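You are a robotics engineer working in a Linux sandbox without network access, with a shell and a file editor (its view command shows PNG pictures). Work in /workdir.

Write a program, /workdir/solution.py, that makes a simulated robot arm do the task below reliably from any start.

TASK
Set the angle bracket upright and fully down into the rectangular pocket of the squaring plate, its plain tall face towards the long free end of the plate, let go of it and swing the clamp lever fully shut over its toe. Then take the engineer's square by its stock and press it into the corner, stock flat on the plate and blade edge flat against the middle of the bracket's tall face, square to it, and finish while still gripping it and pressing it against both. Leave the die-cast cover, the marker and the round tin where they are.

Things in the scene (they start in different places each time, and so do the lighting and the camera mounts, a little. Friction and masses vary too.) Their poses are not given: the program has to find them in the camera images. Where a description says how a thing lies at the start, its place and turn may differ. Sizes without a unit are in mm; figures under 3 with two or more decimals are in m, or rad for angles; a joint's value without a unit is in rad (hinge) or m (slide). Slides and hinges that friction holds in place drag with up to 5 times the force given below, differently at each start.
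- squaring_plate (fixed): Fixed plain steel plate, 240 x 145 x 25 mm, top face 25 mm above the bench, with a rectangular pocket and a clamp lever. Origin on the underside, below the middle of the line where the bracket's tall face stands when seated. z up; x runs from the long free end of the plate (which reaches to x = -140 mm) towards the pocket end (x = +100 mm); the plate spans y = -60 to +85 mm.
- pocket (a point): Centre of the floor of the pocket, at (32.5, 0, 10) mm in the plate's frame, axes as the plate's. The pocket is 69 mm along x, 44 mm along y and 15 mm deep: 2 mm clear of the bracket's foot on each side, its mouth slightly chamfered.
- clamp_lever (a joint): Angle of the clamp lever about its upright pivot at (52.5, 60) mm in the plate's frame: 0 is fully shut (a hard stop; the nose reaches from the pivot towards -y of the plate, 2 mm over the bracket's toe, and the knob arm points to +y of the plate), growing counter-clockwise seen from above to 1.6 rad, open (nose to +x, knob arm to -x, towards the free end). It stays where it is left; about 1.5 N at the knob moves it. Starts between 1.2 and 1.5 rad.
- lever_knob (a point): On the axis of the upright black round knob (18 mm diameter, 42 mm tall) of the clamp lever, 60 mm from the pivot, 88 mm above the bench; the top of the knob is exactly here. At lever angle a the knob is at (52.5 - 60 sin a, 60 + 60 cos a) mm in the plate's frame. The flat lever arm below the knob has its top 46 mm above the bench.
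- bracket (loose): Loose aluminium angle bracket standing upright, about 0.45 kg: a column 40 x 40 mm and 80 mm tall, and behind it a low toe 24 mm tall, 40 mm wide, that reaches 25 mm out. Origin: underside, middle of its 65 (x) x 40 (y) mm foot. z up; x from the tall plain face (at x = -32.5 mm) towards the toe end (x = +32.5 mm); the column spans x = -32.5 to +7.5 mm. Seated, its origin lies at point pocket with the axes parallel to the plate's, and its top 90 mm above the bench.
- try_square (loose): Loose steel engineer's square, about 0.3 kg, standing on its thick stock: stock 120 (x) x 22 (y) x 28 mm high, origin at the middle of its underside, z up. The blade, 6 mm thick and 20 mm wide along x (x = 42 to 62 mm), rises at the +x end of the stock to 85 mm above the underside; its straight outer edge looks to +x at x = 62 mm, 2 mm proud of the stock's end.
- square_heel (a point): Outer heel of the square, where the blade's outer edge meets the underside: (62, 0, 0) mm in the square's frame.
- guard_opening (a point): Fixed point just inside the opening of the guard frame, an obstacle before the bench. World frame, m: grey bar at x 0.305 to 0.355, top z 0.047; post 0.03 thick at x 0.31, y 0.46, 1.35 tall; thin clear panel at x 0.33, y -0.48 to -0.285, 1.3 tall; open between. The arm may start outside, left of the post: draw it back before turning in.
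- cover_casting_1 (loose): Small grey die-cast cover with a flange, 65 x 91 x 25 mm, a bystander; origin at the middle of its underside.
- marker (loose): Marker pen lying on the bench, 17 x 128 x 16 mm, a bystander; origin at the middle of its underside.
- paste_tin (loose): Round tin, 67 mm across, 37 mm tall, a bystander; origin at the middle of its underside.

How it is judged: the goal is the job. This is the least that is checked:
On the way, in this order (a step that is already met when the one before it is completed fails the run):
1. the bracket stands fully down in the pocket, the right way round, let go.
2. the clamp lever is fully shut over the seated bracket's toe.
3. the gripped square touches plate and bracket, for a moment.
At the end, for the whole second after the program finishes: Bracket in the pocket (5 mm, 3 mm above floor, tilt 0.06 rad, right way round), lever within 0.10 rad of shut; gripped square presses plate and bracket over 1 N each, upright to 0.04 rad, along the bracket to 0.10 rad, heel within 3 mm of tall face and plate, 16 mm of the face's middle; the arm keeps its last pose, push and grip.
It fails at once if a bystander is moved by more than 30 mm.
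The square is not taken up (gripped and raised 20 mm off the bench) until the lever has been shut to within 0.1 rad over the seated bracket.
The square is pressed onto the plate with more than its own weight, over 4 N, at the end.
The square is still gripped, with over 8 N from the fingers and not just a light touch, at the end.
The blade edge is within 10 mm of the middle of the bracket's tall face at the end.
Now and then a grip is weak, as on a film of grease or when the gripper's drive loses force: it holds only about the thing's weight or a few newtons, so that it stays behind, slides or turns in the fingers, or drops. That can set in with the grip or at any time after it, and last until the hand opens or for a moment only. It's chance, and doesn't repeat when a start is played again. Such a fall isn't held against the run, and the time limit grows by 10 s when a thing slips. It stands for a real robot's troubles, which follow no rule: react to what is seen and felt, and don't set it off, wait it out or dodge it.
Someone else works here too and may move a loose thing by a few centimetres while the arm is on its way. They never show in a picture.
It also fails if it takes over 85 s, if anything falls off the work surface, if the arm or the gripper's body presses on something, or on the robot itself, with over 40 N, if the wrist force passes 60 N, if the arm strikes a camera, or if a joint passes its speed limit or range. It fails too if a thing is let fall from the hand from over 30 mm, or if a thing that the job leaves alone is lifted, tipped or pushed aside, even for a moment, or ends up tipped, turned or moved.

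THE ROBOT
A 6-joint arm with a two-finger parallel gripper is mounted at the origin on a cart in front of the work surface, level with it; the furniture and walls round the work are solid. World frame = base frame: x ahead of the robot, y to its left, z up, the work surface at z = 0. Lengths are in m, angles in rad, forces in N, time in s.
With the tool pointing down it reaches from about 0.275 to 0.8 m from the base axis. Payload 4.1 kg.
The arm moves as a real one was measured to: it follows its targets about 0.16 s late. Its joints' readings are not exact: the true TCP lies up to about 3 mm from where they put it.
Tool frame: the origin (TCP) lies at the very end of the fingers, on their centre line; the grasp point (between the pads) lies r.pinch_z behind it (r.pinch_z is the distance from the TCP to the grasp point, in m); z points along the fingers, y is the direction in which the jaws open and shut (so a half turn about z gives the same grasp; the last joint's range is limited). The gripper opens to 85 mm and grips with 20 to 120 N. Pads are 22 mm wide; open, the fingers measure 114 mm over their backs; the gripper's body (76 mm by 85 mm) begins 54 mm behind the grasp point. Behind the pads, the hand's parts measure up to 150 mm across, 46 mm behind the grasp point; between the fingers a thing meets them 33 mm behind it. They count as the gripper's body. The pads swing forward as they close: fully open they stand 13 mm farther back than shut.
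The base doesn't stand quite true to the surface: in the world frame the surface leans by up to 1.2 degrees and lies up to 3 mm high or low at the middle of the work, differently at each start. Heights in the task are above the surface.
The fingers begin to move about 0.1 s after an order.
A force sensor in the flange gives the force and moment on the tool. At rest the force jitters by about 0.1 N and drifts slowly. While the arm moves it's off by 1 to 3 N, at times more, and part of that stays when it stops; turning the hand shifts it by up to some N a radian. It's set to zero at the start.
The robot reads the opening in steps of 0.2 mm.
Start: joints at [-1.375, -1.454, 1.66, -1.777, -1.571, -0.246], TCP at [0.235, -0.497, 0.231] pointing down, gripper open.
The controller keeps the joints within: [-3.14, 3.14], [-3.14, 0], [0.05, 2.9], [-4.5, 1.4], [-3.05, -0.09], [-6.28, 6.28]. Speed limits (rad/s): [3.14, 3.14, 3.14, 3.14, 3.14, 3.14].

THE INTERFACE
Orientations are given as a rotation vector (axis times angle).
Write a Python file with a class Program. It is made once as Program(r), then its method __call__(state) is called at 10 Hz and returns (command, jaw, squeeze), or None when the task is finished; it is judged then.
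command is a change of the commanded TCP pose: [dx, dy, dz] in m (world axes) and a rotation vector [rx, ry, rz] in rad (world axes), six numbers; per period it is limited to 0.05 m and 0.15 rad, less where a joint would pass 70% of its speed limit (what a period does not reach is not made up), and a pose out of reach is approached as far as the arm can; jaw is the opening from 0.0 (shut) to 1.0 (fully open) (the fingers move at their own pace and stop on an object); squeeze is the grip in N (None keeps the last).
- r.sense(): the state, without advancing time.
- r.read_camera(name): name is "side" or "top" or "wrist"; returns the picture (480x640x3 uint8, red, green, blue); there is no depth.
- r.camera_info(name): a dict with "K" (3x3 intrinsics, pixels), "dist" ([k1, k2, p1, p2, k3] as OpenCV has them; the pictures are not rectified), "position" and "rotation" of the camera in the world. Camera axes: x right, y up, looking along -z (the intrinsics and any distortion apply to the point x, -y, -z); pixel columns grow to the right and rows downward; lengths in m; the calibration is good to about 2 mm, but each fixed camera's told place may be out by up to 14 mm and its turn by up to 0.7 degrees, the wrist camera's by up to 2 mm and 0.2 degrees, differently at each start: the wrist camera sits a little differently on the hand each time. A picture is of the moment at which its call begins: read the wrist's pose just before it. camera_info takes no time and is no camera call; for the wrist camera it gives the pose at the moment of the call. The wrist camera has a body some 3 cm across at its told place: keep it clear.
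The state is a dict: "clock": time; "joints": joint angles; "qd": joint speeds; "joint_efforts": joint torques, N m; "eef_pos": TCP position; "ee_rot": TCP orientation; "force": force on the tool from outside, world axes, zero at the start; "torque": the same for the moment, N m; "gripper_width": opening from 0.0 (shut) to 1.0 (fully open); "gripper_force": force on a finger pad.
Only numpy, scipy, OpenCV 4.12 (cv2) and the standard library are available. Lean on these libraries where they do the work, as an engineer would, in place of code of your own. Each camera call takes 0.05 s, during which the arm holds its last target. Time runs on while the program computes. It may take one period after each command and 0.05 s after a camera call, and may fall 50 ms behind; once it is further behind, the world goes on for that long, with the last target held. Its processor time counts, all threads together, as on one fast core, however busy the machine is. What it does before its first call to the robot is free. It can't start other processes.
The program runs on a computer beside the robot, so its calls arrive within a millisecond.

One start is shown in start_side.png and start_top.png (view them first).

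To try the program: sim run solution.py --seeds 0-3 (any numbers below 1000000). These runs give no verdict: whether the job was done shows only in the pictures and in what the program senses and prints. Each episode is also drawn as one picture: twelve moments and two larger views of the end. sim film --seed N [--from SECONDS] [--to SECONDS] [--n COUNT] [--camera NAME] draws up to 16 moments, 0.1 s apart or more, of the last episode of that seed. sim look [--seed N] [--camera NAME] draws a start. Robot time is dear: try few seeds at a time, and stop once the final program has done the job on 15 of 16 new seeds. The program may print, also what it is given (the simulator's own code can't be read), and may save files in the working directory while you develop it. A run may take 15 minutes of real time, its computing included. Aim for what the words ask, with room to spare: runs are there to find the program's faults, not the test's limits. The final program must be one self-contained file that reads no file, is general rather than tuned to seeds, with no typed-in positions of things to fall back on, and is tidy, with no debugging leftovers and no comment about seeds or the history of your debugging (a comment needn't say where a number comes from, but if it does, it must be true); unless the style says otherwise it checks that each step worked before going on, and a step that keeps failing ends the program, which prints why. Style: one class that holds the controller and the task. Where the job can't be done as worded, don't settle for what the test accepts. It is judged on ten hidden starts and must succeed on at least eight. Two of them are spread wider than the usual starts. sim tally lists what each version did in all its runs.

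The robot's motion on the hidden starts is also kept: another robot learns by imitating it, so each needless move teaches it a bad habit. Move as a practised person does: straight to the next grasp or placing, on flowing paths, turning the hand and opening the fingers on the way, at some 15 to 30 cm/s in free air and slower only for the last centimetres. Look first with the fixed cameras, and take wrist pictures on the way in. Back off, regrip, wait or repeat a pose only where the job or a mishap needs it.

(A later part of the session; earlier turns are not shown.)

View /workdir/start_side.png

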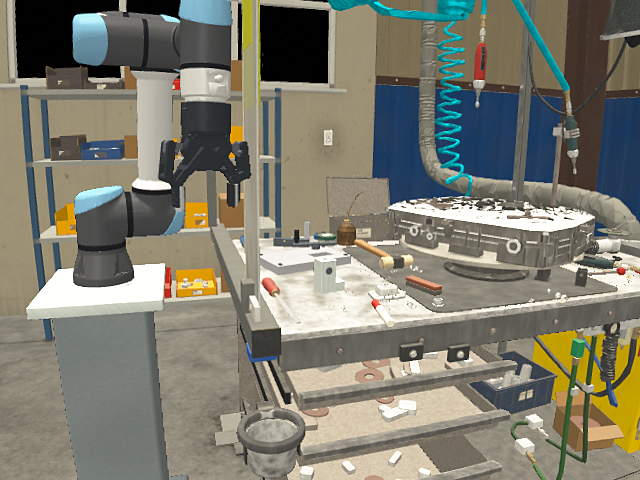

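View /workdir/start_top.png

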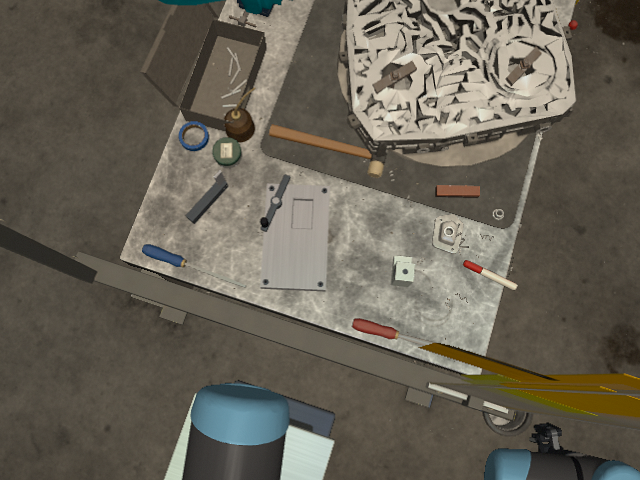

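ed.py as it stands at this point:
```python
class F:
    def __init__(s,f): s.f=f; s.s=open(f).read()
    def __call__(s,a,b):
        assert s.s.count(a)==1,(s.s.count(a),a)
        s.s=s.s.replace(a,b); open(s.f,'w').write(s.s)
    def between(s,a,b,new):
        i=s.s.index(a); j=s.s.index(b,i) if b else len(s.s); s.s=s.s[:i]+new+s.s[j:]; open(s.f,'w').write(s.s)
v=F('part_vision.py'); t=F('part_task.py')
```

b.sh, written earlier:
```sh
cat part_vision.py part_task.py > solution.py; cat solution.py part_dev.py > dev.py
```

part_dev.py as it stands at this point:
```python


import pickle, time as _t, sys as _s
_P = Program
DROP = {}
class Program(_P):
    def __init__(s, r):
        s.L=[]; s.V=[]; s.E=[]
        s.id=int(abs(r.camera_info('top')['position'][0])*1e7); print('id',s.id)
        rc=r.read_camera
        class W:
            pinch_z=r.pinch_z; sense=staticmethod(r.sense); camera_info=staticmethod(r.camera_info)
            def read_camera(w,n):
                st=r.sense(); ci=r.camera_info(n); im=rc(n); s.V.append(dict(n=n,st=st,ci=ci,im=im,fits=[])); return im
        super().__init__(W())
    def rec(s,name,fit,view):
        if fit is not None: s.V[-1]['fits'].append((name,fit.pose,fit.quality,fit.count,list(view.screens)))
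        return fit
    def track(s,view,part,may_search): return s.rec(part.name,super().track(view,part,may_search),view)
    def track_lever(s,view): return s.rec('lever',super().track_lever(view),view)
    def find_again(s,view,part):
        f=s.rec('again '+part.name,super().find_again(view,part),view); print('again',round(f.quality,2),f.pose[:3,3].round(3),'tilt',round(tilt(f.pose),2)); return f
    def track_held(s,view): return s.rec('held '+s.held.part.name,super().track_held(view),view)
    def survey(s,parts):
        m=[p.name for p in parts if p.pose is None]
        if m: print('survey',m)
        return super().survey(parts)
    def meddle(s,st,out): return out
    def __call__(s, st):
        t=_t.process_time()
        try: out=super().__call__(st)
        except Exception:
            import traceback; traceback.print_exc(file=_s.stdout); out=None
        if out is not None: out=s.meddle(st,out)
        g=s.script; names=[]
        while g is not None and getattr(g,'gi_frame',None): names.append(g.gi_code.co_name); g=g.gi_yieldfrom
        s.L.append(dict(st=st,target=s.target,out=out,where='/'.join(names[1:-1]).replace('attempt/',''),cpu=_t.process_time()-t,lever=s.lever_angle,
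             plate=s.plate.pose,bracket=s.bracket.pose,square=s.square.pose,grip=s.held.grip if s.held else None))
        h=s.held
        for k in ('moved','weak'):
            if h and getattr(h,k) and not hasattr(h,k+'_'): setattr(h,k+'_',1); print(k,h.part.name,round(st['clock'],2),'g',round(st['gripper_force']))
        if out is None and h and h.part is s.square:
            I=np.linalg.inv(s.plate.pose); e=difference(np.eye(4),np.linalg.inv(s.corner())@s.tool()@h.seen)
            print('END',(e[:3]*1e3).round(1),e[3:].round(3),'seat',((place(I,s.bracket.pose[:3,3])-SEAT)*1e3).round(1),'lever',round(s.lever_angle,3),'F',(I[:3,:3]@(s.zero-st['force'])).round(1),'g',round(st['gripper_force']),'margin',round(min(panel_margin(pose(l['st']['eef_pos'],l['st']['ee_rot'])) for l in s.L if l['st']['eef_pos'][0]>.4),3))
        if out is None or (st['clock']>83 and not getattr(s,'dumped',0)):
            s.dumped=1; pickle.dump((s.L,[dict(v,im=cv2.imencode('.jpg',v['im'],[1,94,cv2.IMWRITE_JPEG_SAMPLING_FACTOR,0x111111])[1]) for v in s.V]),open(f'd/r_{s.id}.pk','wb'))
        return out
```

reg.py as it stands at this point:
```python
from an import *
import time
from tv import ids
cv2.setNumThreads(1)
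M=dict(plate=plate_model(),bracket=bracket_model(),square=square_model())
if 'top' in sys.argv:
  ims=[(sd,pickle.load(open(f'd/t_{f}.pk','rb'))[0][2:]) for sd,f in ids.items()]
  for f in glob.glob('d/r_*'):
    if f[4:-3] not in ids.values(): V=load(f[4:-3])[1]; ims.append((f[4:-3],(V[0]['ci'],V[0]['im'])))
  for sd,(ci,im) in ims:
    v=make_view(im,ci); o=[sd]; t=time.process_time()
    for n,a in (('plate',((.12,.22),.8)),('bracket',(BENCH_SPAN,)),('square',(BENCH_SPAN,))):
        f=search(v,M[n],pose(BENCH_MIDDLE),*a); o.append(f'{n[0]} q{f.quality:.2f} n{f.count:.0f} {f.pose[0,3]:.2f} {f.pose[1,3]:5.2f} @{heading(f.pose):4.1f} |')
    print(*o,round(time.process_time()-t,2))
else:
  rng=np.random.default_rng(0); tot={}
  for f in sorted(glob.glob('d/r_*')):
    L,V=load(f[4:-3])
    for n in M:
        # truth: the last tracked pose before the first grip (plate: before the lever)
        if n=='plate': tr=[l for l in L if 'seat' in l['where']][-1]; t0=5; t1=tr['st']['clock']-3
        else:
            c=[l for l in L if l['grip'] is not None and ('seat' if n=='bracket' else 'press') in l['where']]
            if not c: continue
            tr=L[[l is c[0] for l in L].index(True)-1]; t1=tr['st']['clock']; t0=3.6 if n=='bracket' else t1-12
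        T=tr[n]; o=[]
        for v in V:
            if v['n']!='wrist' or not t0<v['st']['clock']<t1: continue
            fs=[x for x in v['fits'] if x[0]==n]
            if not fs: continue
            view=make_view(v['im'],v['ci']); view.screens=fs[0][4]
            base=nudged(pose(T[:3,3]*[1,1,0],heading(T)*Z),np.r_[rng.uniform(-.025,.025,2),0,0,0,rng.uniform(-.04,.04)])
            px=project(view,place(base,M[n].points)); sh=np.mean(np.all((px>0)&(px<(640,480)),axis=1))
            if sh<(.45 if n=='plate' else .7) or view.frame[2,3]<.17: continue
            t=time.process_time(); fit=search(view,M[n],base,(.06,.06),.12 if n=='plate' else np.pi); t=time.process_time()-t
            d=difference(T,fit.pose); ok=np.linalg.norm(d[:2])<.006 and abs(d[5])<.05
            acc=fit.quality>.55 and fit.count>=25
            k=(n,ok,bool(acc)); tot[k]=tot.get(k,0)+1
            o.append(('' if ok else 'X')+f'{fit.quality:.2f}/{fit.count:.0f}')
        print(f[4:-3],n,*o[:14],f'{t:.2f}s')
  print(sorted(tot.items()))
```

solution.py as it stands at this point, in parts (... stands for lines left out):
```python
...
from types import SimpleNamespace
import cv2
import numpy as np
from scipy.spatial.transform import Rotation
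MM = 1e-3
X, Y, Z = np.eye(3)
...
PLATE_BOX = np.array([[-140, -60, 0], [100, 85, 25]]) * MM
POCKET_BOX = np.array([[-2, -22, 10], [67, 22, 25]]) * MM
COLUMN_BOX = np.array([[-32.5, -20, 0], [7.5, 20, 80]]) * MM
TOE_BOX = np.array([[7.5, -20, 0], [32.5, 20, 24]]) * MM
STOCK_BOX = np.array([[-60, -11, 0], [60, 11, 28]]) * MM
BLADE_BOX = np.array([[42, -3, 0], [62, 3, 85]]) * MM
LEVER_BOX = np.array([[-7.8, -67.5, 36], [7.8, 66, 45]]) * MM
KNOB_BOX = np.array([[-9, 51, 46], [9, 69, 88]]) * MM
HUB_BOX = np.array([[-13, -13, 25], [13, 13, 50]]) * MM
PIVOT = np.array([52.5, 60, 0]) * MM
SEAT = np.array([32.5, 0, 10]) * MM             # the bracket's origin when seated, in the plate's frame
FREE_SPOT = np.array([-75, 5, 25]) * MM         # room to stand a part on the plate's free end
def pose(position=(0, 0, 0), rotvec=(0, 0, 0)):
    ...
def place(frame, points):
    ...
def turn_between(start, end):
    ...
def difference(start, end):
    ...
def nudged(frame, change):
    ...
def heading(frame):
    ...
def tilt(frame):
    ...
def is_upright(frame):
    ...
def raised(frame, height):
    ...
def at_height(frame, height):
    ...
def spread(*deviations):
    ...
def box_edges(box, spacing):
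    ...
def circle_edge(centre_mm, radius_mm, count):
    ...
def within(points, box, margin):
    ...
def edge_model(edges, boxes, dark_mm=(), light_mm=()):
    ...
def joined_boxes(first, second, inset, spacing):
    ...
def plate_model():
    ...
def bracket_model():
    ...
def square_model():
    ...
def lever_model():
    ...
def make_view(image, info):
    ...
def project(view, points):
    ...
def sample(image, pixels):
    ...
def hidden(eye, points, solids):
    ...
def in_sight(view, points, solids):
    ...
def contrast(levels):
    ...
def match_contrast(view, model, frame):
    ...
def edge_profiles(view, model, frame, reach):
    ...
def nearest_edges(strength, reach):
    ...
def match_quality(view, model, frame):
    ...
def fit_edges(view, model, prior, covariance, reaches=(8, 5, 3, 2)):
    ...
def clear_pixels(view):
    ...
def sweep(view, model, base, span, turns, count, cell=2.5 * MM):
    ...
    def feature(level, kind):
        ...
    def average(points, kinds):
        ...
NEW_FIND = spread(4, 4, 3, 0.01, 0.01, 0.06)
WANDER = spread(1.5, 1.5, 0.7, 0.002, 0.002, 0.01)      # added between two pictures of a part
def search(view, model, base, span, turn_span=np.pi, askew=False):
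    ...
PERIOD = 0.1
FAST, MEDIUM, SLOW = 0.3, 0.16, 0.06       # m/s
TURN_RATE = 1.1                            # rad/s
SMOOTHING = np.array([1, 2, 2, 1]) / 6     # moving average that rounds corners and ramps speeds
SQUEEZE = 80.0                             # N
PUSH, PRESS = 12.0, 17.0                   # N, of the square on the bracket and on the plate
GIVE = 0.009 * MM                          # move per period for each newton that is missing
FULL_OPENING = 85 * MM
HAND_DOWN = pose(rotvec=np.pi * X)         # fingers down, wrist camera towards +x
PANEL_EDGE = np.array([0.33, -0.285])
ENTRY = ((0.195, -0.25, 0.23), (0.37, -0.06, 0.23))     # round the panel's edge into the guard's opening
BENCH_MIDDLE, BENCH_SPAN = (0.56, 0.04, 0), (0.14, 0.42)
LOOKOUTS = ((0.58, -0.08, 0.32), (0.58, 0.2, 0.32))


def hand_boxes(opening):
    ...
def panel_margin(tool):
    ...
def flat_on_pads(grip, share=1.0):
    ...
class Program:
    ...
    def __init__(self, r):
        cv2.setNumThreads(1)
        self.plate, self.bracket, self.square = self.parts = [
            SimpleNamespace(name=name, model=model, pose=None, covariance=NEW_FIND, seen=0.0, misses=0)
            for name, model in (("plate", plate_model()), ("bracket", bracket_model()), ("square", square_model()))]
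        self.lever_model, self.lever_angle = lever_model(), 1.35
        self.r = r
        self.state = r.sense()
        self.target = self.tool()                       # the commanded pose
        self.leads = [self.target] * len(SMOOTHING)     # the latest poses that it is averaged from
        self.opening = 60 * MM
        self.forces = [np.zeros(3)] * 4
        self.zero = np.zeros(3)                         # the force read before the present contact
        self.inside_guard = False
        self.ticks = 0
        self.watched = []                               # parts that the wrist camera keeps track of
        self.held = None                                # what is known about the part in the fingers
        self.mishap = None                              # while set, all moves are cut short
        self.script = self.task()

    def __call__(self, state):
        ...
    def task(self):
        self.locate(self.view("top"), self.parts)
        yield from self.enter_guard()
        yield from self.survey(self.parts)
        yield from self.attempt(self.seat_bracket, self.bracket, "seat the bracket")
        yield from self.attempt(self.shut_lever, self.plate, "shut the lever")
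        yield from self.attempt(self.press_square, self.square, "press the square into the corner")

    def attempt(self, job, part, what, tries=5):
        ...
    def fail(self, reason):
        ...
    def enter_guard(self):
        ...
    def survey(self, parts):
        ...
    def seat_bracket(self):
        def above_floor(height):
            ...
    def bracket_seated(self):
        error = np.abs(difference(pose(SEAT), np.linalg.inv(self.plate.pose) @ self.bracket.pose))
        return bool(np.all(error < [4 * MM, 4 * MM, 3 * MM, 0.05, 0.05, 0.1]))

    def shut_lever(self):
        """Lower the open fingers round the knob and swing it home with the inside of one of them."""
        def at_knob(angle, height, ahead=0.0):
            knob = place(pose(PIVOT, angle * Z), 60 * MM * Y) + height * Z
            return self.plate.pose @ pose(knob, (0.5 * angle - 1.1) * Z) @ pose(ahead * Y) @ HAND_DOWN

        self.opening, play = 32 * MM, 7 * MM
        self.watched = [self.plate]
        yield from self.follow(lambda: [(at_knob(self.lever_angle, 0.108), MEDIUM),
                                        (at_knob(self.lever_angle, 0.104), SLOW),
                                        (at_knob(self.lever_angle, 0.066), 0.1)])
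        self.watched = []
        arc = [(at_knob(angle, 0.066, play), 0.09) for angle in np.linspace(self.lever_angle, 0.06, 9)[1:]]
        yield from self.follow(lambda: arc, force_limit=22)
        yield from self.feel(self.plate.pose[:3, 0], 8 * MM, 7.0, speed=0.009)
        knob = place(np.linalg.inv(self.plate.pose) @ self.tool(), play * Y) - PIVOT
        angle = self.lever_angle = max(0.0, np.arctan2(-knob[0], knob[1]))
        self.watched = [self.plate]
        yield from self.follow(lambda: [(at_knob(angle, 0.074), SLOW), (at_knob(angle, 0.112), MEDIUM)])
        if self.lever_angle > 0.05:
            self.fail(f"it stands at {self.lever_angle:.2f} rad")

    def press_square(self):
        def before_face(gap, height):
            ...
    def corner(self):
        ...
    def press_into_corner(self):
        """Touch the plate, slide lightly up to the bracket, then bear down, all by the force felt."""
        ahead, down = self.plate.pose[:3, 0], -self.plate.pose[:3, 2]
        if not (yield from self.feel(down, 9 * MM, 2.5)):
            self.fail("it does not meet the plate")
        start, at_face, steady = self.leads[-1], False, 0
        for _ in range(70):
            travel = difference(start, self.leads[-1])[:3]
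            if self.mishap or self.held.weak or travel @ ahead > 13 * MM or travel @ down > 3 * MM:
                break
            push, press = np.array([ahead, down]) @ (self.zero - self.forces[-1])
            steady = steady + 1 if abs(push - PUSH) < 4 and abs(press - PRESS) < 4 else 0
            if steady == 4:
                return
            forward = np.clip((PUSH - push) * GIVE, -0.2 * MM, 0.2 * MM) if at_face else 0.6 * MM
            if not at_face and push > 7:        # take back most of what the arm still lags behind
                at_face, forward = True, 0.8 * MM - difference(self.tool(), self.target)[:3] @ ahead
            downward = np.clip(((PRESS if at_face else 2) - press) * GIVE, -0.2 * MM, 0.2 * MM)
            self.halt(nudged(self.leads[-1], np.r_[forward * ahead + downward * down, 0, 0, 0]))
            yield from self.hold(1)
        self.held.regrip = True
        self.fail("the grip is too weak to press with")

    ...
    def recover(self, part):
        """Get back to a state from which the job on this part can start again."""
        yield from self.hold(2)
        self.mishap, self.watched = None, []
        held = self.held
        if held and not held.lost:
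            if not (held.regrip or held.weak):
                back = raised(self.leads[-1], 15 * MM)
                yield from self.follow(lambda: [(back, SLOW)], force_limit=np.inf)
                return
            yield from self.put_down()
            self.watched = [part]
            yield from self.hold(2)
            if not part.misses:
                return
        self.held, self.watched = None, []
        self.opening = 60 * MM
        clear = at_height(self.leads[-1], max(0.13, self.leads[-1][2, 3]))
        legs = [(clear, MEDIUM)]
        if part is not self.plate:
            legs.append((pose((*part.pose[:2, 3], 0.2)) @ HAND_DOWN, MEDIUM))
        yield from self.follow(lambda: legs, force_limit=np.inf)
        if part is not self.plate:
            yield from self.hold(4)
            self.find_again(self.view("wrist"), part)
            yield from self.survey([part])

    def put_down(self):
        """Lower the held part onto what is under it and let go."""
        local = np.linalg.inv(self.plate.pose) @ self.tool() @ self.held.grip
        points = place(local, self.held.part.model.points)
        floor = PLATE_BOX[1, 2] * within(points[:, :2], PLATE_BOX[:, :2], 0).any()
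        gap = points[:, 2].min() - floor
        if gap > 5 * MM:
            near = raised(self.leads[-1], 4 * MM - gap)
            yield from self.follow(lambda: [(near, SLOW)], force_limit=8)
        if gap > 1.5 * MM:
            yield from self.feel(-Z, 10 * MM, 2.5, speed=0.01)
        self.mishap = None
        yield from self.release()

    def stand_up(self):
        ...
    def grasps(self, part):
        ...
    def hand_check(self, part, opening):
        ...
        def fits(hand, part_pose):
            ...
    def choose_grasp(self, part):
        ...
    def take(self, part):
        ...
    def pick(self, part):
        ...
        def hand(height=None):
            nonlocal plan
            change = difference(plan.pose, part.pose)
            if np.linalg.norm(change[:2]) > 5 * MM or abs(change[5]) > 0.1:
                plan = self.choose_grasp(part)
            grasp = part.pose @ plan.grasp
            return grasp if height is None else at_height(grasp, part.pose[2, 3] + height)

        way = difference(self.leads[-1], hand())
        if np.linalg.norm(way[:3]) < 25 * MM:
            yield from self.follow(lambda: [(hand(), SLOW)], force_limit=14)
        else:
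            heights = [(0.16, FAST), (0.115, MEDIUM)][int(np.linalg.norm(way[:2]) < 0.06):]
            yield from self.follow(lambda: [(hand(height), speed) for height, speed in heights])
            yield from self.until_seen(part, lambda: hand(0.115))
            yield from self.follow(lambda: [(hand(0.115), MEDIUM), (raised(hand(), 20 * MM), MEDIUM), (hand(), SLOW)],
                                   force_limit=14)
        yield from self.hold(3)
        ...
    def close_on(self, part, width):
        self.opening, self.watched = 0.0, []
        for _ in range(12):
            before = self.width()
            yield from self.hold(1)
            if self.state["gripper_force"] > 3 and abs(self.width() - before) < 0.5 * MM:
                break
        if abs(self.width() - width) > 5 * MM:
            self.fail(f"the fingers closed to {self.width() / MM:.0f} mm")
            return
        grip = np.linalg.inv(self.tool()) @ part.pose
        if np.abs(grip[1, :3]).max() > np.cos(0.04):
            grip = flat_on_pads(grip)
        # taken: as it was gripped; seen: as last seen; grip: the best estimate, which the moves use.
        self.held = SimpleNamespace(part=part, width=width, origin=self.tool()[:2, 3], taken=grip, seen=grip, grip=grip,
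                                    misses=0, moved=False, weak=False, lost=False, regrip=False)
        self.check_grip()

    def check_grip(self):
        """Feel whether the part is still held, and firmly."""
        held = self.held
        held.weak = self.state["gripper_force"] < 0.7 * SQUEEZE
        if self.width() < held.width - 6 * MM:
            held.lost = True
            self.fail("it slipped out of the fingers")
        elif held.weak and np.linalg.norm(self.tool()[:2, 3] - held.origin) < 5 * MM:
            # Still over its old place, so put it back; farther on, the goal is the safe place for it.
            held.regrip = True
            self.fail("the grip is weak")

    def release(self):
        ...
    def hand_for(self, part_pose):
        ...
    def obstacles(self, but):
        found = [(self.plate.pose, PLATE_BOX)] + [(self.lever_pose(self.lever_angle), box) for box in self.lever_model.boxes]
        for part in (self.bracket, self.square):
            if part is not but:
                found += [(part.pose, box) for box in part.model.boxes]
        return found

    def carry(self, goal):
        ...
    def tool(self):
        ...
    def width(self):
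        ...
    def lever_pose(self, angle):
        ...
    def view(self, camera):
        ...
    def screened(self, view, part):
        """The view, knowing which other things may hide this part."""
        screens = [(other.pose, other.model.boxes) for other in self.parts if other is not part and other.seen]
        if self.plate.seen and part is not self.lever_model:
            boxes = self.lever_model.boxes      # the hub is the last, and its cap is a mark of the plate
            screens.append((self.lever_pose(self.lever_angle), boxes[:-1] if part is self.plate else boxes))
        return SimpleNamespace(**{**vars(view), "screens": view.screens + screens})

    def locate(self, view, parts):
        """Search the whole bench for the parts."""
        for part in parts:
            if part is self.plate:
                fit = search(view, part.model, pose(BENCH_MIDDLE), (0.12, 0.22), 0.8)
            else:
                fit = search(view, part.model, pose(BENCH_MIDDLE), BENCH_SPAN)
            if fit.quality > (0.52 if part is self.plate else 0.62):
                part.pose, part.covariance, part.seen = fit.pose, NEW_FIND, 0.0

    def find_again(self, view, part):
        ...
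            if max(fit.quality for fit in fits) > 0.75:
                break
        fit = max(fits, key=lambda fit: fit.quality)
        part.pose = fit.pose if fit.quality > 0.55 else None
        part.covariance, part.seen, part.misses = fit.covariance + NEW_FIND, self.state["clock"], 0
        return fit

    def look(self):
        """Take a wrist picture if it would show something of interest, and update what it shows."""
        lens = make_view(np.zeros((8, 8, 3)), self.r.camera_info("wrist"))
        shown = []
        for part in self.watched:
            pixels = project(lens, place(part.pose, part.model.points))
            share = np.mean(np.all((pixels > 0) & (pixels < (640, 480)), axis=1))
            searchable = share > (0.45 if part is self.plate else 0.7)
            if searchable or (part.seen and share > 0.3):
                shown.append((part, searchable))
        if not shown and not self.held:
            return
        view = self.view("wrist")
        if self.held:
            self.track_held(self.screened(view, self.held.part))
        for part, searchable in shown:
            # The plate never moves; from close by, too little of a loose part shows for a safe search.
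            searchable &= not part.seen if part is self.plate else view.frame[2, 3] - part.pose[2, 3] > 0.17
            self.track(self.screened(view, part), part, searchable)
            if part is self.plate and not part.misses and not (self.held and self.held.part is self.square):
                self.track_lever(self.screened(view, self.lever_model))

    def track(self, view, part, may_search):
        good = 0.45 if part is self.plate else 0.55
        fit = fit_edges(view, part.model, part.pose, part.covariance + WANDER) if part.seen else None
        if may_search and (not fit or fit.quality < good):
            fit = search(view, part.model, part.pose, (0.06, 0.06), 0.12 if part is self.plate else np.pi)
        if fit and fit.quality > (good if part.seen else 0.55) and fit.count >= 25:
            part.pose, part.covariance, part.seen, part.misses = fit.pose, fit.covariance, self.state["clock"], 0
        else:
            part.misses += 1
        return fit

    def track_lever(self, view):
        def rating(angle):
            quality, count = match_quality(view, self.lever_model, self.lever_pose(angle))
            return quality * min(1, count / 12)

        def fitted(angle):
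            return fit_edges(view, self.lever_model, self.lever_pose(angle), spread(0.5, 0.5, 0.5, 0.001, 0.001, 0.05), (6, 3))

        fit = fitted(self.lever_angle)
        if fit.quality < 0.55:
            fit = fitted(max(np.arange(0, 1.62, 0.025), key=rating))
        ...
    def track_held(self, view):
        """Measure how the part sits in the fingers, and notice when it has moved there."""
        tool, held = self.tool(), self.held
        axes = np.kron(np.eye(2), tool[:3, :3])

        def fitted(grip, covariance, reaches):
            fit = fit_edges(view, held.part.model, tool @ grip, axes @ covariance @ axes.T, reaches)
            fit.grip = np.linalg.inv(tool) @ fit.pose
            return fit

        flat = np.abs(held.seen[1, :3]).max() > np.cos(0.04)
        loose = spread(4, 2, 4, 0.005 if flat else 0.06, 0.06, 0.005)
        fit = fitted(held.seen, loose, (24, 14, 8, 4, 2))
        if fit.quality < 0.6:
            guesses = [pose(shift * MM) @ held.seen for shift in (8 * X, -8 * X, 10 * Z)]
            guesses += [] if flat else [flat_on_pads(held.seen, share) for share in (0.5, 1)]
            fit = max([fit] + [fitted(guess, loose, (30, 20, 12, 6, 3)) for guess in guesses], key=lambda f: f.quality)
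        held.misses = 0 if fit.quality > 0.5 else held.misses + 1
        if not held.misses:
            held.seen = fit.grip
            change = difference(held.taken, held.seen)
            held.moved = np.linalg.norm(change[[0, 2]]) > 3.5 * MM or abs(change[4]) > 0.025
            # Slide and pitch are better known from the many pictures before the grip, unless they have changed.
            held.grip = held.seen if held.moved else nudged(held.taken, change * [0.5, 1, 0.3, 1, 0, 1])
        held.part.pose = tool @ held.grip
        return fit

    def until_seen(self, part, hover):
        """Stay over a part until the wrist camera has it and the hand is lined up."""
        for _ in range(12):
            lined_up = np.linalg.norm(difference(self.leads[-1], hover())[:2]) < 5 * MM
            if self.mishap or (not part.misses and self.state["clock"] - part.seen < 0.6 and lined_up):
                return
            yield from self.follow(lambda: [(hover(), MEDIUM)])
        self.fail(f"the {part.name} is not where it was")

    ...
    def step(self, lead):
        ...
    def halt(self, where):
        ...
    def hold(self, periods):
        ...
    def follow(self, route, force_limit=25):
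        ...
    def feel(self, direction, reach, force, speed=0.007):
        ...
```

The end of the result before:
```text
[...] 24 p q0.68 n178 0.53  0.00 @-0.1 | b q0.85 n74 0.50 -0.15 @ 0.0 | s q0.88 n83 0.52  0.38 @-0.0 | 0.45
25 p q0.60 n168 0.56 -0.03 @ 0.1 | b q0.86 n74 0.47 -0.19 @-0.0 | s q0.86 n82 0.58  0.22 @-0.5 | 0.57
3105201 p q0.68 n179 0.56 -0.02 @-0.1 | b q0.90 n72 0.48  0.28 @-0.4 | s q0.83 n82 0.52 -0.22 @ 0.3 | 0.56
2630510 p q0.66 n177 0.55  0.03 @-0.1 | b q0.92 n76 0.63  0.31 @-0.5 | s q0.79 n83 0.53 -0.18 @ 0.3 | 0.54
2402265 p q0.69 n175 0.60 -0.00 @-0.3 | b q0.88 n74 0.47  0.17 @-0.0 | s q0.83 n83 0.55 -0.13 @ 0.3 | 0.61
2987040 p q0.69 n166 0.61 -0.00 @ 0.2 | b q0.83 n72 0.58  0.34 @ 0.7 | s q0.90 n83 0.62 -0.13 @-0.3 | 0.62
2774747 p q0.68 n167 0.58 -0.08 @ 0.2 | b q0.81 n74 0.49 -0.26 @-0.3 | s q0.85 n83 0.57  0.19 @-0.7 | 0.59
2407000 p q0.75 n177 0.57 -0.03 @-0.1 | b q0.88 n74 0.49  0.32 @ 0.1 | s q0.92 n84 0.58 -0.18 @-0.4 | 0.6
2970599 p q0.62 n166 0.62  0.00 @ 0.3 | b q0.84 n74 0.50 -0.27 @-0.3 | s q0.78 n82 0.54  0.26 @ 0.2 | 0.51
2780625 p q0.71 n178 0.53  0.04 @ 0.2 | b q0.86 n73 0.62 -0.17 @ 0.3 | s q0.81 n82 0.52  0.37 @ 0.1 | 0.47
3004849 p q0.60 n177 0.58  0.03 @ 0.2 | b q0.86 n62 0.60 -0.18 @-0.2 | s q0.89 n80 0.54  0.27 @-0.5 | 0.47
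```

```bash
cd /workdir; python3 - <<'E'
from ed import *
t('''        self.lever_model, self.lever_angle = lever_model(), 1.35
''','''        self.lever = SimpleNamespace(name="lever", model=lever_model(), angle=1.35, seen=0.0, misses=0)
''')
t.s=t.s.replace('self.lever_angle','self.lever.angle').replace('self.screened(view, self.lever_model)','self.screened(view, self.lever)').replace('part is not self.lever_model','part is not self.lever').replace('self.lever_model','self.lever.model')
t('''        self.locate(self.view("top"), self.parts)
''','''        self.locate(self.view("top"), self.parts)
''')
t('''            if fit.quality > (0.52 if part is self.plate else 0.62):
                part.pose, part.covariance, part.seen = fit.pose, NEW_FIND, 0.0
''','''            if fit.quality > (0.52 if part is self.plate else 0.68) and fit.count > 50:
                part.pose, part.covariance, part.seen = fit.pose, NEW_FIND, 0.0
                if part is self.plate:
                    self.track_lever(view)
''')
t.between("    def look(self)","    def track_lever",'''    def look(self):
        """Take a wrist picture if it would show something of interest, and update what it shows."""
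        lens = make_view(np.zeros((1, 1, 3)), self.r.camera_info("wrist"))
        shown = []
        for part in self.watched:
            pixels = project(lens, place(part.pose, part.model.points))
            if np.mean(np.all((pixels > 0) & (pixels < PICTURE_SIZE), axis=1)) > 0.3:
                shown.append(part)
        if not shown and not self.held:
            return
        view = self.view("wrist")
        if self.held:
            self.track_held(self.screened(view, self.held.part))
        for part in shown:
            self.track(self.screened(view, part), part)
            if part is self.plate and not part.misses and not (self.held and self.held.part is self.square):
                self.track_lever(self.screened(view, self.lever))

    def track(self, view, part):
        """Refine a part's pose, searching round about if it was only known roughly or has been moved."""
        quality, count = match_quality(view, part.model, part.pose)
        if count < 20:
            return None
        fit = fit_edges(view, part.model, part.pose, part.covariance + WANDER)
        if part is self.plate:
            good, searching = 0.45, not part.seen
        else:       # a search is only safe with nearly all of a loose part in sight
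            good, searching = 0.58, count > 55 and (not part.seen or fit.quality < 0.68)
        if searching:
            found = search(view, part.model, part.pose, (0.06, 0.06), 0.12 if part is self.plate else 0.5)
            if not part.seen or found.quality > fit.quality + 0.05:
                fit, good = found, good + 0.1
        if fit.quality > good and fit.count >= 20 and (part.seen or searching):
            part.pose, part.covariance, part.seen, part.misses = fit.pose, fit.covariance, self.state["clock"], 0
        else:
            part.misses += 1
        return fit

''')
t("        quality, count = match_quality(view, part.model, part.pose)","        _, count = match_quality(view, part.model, part.pose)")
t("FULL_OPENING = 85 * MM\n","FULL_OPENING = 85 * MM\nPICTURE_SIZE = (640, 480)\n")
t('''            self.lever.angle = heading(np.linalg.inv(self.plate.pose) @ fit.pose)
''','''            self.lever.angle, self.lever.seen = heading(np.linalg.inv(self.plate.pose) @ fit.pose), self.state["clock"]
''')
t('''        yield from self.follow(lambda: [(at_knob(self.lever.angle, 0.108), MEDIUM),
                                        (at_knob(self.lever.angle, 0.104), SLOW),
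                                        (at_knob(self.lever.angle, 0.066), 0.1)])
''','''        yield from self.follow(lambda: [(at_knob(self.lever.angle, 0.108), MEDIUM)])
        yield from self.until_seen(self.lever, lambda: at_knob(self.lever.angle, 0.108), recent=3.0)
        yield from self.follow(lambda: [(at_knob(self.lever.angle, 0.108), SLOW), (at_knob(self.lever.angle, 0.104), SLOW),
                                        (at_knob(self.lever.angle, 0.066), 0.1)])
''')
t.between("    def until_seen","            yield from self.follow(lambda: [(hover(), MEDIUM)])",'''    def until_seen(self, part, hover, recent=0.6):
        """Stay over a part until the wrist camera has it and the hand is lined up."""
        for _ in range(12):
            lined_up = np.linalg.norm(difference(self.leads[-1], hover())[:2]) < 5 * MM and \\
                np.linalg.norm(turn_between(self.target, hover())) < 0.35
            if self.mishap or (not part.misses and self.state["clock"] - part.seen < recent and lined_up):
                return
''')
t('''        return SimpleNamespace(**{**vars(view), "screens": view.screens + screens})''',
'''        wider = np.array([[-2.5, -2.5, 0], [2.5, 2.5, 0]]) * MM     # keeps their edges from being taken for the part's
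        screens = view.screens + [(frame, boxes + wider) for frame, boxes in screens]
        return SimpleNamespace(**{**vars(view), "screens": screens})''')
t.between("        held.misses = 0 if fit.quality","        held.part.pose = tool @ held.grip",'''        before, _ = match_quality(view, held.part.model, tool @ held.seen)
        held.misses = 0 if max(fit.quality, before) > 0.5 else held.misses + 1
        # Once it is on its way, the part counts as unmoved unless another pose matches clearly better.
        on_its_way = np.linalg.norm(tool[:3, 3] - held.origin) > 15 * MM or held.pictures > 3
        held.pictures += 1
        if fit.quality > max(0.5, before + 0.08 * on_its_way):
            held.seen = fit.grip
            change = difference(held.taken, held.seen)
            held.moved = np.linalg.norm(change[[0, 2]]) > 3.5 * MM or abs(change[4]) > 0.025
            # Slide and pitch are better known from the many pictures before the grip, unless they have changed.
            held.grip = held.seen if held.moved else nudged(held.taken, change * [0.5, 1, 0.3, 1, 0, 1])
''')
t("origin=self.tool()[:2, 3], taken=grip, seen=grip, grip=grip,\n                                    misses=0,","origin=self.tool()[:3, 3], taken=grip, seen=grip, grip=grip,\n                                    pictures=0, misses=0,")
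t("self.tool()[:2, 3] - held.origin) < 5","self.tool()[:2, 3] - held.origin[:2]) < 5")
t('''        error = np.abs(difference(pose(SEAT), np.linalg.inv(self.plate.pose) @ self.bracket.pose))
        return bool(np.all(error < [4 * MM, 4 * MM, 3 * MM, 0.05, 0.05, 0.1]))''',
'''        error = difference(pose(SEAT), np.linalg.inv(self.plate.pose) @ self.bracket.pose)
        error[2] = max(error[2], 0)
        return bool(np.all(np.abs(error) < [4.5 * MM, 4.5 * MM, 4 * MM, 0.05, 0.05, 0.1]))''')
t('''            yield from self.follow(lambda: [(hand(0.115), MEDIUM), (raised(hand(), 20 * MM), MEDIUM), (hand(), SLOW)],
                                   force_limit=14)
''','''            aim = part.pose

            def descent():
                change = difference(aim, part.pose)
                if np.linalg.norm(change[:2]) > 8 * MM or abs(change[5]) > 0.15 or part.misses > 2:
                    self.fail("it has been moved")
                return [(hand(0.115), MEDIUM), (raised(hand(), 20 * MM), MEDIUM), (hand(), SLOW)]

            yield from self.follow(descent, force_limit=14)
''')
t('''        if part is not self.plate:
            legs.append(''','''        missing = part is not self.plate and bool(held or part.misses or not part.seen)
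        if missing:
            legs.append(''')
t('''        if part is not self.plate:
            yield from self.hold(4)''','''        if missing:
            yield from self.hold(4)''')
t('''        if gap > 1.5 * MM:
''','''        if gap > 1.5 * MM and not self.held.standing:
''')
t("weak=False, lost=False, regrip=False)","weak=False, lost=False, standing=False, regrip=False)")
t('''            self.fail("it does not meet the plate")
''','''            self.fail("it does not meet the plate")
        self.held.standing = not self.mishap
''')
d=F('part_dev.py'); d("view,part,may_search): return s.rec(part.name,super().track(view,part,may_search)","view,part): return s.rec(part.name,super().track(view,part)")
d.s=d.s.replace('s.lever_angle','s.lever.angle'); d("DROP = {}\n","")
r=F('reg.py'); r("if sh<(.45 if n=='plate' else .7) or view.frame[2,3]<.17: continue","if sh<.3 or match_quality(view,M[n],base)[1]<(20 if n=='plate' else 55): continue"); r("else np.pi); t=","else .5); t="); r("acc=fit.quality>.55 and fit.count>=25","acc=fit.quality>(.55 if n=='plate' else .68) and fit.count>=20")
E
sh b.sh; python3 reg.py | grep -e X -e '^\['
```

```text
2402265 square 0.80/69 0.50/67 0.56/58 X0.54/78 0.76/85 0.83/68 0.77/68 0.82/67 0.79/59 0.66/48 0.07s
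2630510 square 0.79/79 0.82/80 0.79/85 0.74/68 0.71/76 0.78/82 0.92/78 0.95/59 X0.49/67 0.06s
2660678 square X0.45/53 X0.48/69 0.86/78 0.85/73 0.83/69 0.83/71 0.84/77 0.84/81 0.06s
2680513 square 0.80/81 0.89/69 0.76/84 0.83/68 X0.52/60 0.61/66 0.78/60 0.39/56 X0.23/43 0.07s
2683675 square 0.86/81 0.89/68 0.73/84 0.69/68 0.67/67 X0.47/67 X0.48/58 X0.34/36 0.08s
2765182 square 0.55/77 0.80/76 0.84/84 0.58/69 0.76/68 0.76/67 X0.21/54 0.07s
2774747 plate 0.49/29 0.55/32 X0.20/90 0.78/28 0.77/28 0.78/28 X0.13/84 0.80/27 0.79/27 0.75/27 0.68/27 0.73/46 0.65/45 0.58/44 0.07s
2774747 square 0.29/65 X0.41/79 0.67/77 0.68/77 0.67/77 0.82/77 0.73/77 0.56/77 0.73/77 0.65/77 0.75/83 0.78/79 0.85/76 0.83/84 0.07s
2780625 square X0.53/66 0.84/70 0.82/73 0.73/47 0.76/41 0.70/70 0.54/70 0.53/70 0.55/68 0.54/68 0.40/68 0.60/58 X0.26/49 0.06s
2970599 square 0.76/67 0.76/85 0.87/86 0.88/84 0.86/67 X0.50/60 0.23/55 X0.26/44 0.08s
2987040 square 0.88/76 0.87/79 0.84/84 0.86/68 0.71/67 0.74/66 X0.28/51 0.08s
3009765 square X0.71/41 0.80/77 0.85/84 0.88/69 0.85/68 0.84/67 0.80/66 0.71/54 0.08s
3074582 square 0.81/83 0.83/81 0.84/70 0.82/66 0.74/67 0.79/66 X0.40/44 0.47/68 0.08s
3171297 square 0.60/50 0.67/80 0.83/79 0.76/80 0.88/70 0.87/70 0.88/68 0.87/84 0.86/76 X0.46/74 X0.35/47 0.08s
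[(('bracket', np.True_, False), 7), (('bracket', np.True_, True), 80), (('plate', np.False_, False), 2), (('plate', np.True_, False), 1), (('plate', np.True_, True), 26), (('square', np.False_, False), 19), (('square', np.False_, True), 1), (('square', np.True_, False), 25), (('square', np.True_, True), 107)]
```

```bash
cd /workdir; python3 - <<'E'
from ed import *
t('''    covariance, reaches = (spread(8, 8, 10, 0.2, 0.2, 0.2), (20, 14, 10, 7, 5, 3, 2)) if askew else (NEW_FIND, (5, 3, 2))
''','''    covariance, slack = (spread(8, 8, 10, 0.2, 0.2, 0.2), 12 * MM) if askew else (NEW_FIND, 6 * MM)
    pixels = slack * view.K[0, 0] / np.linalg.norm(view.frame[:3, 3] - base[:3, 3])
    reaches = np.rint(np.geomspace(max(pixels, 4), 2, 6 if pixels > 4 else 3)).astype(int)
''')
t("NEW_FIND = spread(4, 4, 3,","NEW_FIND = spread(4, 4, 4,")
E
sh b.sh; export OMP_NUM_THREADS=1; python3 reg.py top > o1 & python3 reg.py | grep -e X -e '^\['; wait; cut -c1-130 o1 | sort -k10 | head -5; sim run dev.py --seeds 100,103,104,107-109 | grep -v drawn
```

```text
2402265 square 0.81/69 0.64/67 0.72/59 X0.54/78 0.83/85 0.84/68 0.84/68 0.84/66 0.91/58 0.90/51 0.10s
2630510 square 0.81/79 0.83/80 0.85/85 0.84/70 0.76/77 0.78/82 0.92/78 0.95/59 X0.49/67 0.10s
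2660678 square X0.45/53 X0.48/69 0.86/78 0.84/73 0.83/69 0.83/71 0.84/77 0.85/81 0.11s
2680513 square 0.85/81 0.90/69 0.75/84 0.85/84 0.69/69 0.70/68 0.94/61 X0.49/41 0.38/54 0.09s
2774747 plate 0.49/29 0.54/51 X0.21/90 0.79/28 0.78/28 0.78/28 X0.15/86 0.80/27 0.80/27 0.76/27 0.69/27 0.74/46 0.68/45 0.65/45 0.10s
2774747 square X0.26/69 0.47/78 0.81/77 0.83/77 0.82/77 0.82/77 0.82/77 0.82/77 0.82/77 0.82/77 0.75/83 0.78/79 0.85/76 0.87/84 0.10s
2780625 square 0.68/72 0.84/70 0.82/73 0.74/47 0.87/41 0.70/70 0.70/70 0.71/69 0.68/68 0.66/68 0.65/67 0.76/59 X0.37/50 0.10s
2970599 square 0.83/67 0.76/85 0.87/86 0.87/84 0.86/67 0.86/66 0.79/54 X0.44/44 0.10s
2987040 square 0.88/76 0.87/79 0.84/84 0.86/68 0.83/67 0.90/65 X0.51/49 0.10s
3074582 square 0.82/83 0.83/81 0.84/70 0.82/66 0.81/67 0.79/66 X0.40/44 0.74/69 0.08s
3171297 square 0.60/50 0.78/81 0.83/79 0.86/81 0.88/70 0.88/70 0.89/67 0.87/84 0.87/76 X0.46/75 X0.41/59 0.12s
[(('bracket', np.True_, True), 87), (('plate', np.False_, False), 2), (('plate', np.True_, False), 2), (('plate', np.True_, True), 25), (('square', np.False_, False), 12), (('square', np.True_, False), 11), (('square', np.True_, True), 129)]
2774747 p q0.68 n167 0.58 -0.08 @ 0.2 | b q0.81 n74 0.49 -0.26 @-0.3 | s q0.85 n83 0.57  0.19 @-0.7 | 0.48
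2987040 p q0.69 n166 0.61 -0.00 @ 0.2 | b q0.83 n72 0.58  0.34 @ 0.7 | s q0.90 n83 0.62 -0.13 @-0.3 | 0.5
2970599 p q0.62 n166 0.62  0.00 @ 0.3 | b q0.84 n74 0.50 -0.27 @-0.3 | s q0.77 n82 0.54  0.26 @ 0.2 | 0.61
3004849 p q0.60 n177 0.58  0.03 @ 0.2 | b q0.86 n62 0.60 -0.18 @-0.2 | s q0.89 n80 0.54  0.27 @-0.5 | 0.42
2780625 p q0.71 n178 0.53  0.04 @ 0.2 | b q0.86 n73 0.62 -0.17 @ 0.3 | s q0.82 n82 0.52  0.37 @ 0.1 | 0.6
seed 100: ran (33.39 s, 0.64 s of it while the program computed)
  peaks (forces smoothed over 0.04 s; joint_speed as a share of its limit): {'wrist_N': 23.74, 'joint_speed': 0.37}
  printed:
    id 2774747
    6.0 s: trying again to seat the bracket, as the bracket is not where it was
    again 0.91 [ 0.49  -0.236 -0.   ] tilt 0.02
    END [ 3.  -0.1  1.3] [-0.     0.001 -0.   ] seat [1.2 1.4 1.2] lever -0.003 F [ 14.1  -1.6 -14.8] g 84 margin -0.0
seed 103: ran (26.96 s, 0.51 s of it while the program computed)
  peaks (forces smoothed over 0.04 s; joint_speed as a share of its limit): {'wrist_N': 22.12, 'joint_speed': 0.46}; upsets: ['bracket was moved 18 mm at 3.3 s']
  printed:
    id 2630510
    END [1.6 0.1 0.6] [-0.     0.007 -0.   ] seat [ 2.7 -3.5  0.3] lever 0.001 F [ 13.5  -0.3 -15.7] g 77 margin 0.005
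seed 104: ran (30.22 s, 0.38 s of it while the program computed)
  peaks (forces smoothed over 0.04 s; joint_speed as a share of its limit): {'wrist_N': 26.01, 'joint_speed': 0.32}
  printed:
    id 2780625
    16.9 s: trying again to press the square into the corner, as the grip is weak
    weak square 16.88 g 13
    22.9 s: trying again to press the square into the corner, as the grip is too weak to press with
    weak square 22.93 g 27
    END [ 2.6 -0.1  0.9] [ 0.     0.002 -0.   ] seat [-0.1  0.  -0.4] lever 0.0 F [ 14.2  -0.  -15. ] g 83 margin 0.036
seed 107: ran (24.84 s, 0.59 s of it while the program computed)
  peaks (forces smoothed over 0.04 s; joint_speed as a share of its limit): {'wrist_N': 24.9, 'joint_speed': 0.34}
  printed:
    id 2731610
    END [ 3.3 -0.1  1. ] [-0.     0.002 -0.   ] seat [-0.1  0.8  0.9] lever 0.0 F [ 13.9  -2.  -15.2] g 84 margin -0.009
seed 108: ran (25.02 s, 0.47 s of it while the program computed)
  peaks (forces smoothed over 0.04 s; joint_speed as a share of its limit): {'wrist_N': 28.11, 'joint_speed': 0.32}; upsets: ['bracket was moved 27 mm at 2.7 s']
  printed:
    id 2517763
    END [ 3.1  0.1 -0.3] [-0.     0.002  0.   ] seat [ 0.2 -2.7  1.2] lever 0.002 F [ 14.    0.6 -14.1] g 85 margin -0.009
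seed 109: ran (29.2 s, 0.35 s of it while the program computed)
  peaks (forces smoothed over 0.04 s; joint_speed as a share of its limit): {'wrist_N': 24.01, 'joint_speed': 0.32}
  printed:
    id 2621697
    9.6 s: trying again to seat the bracket, as the plate is not where it was
    END [ 3.8 -0.   0.3] [-0.     0.001 -0.   ] seat [ 2.3  1.5 -0.8] lever -0.0 F [ 14.3   1.  -14.8] g 83 margin 0.001
6 run
```

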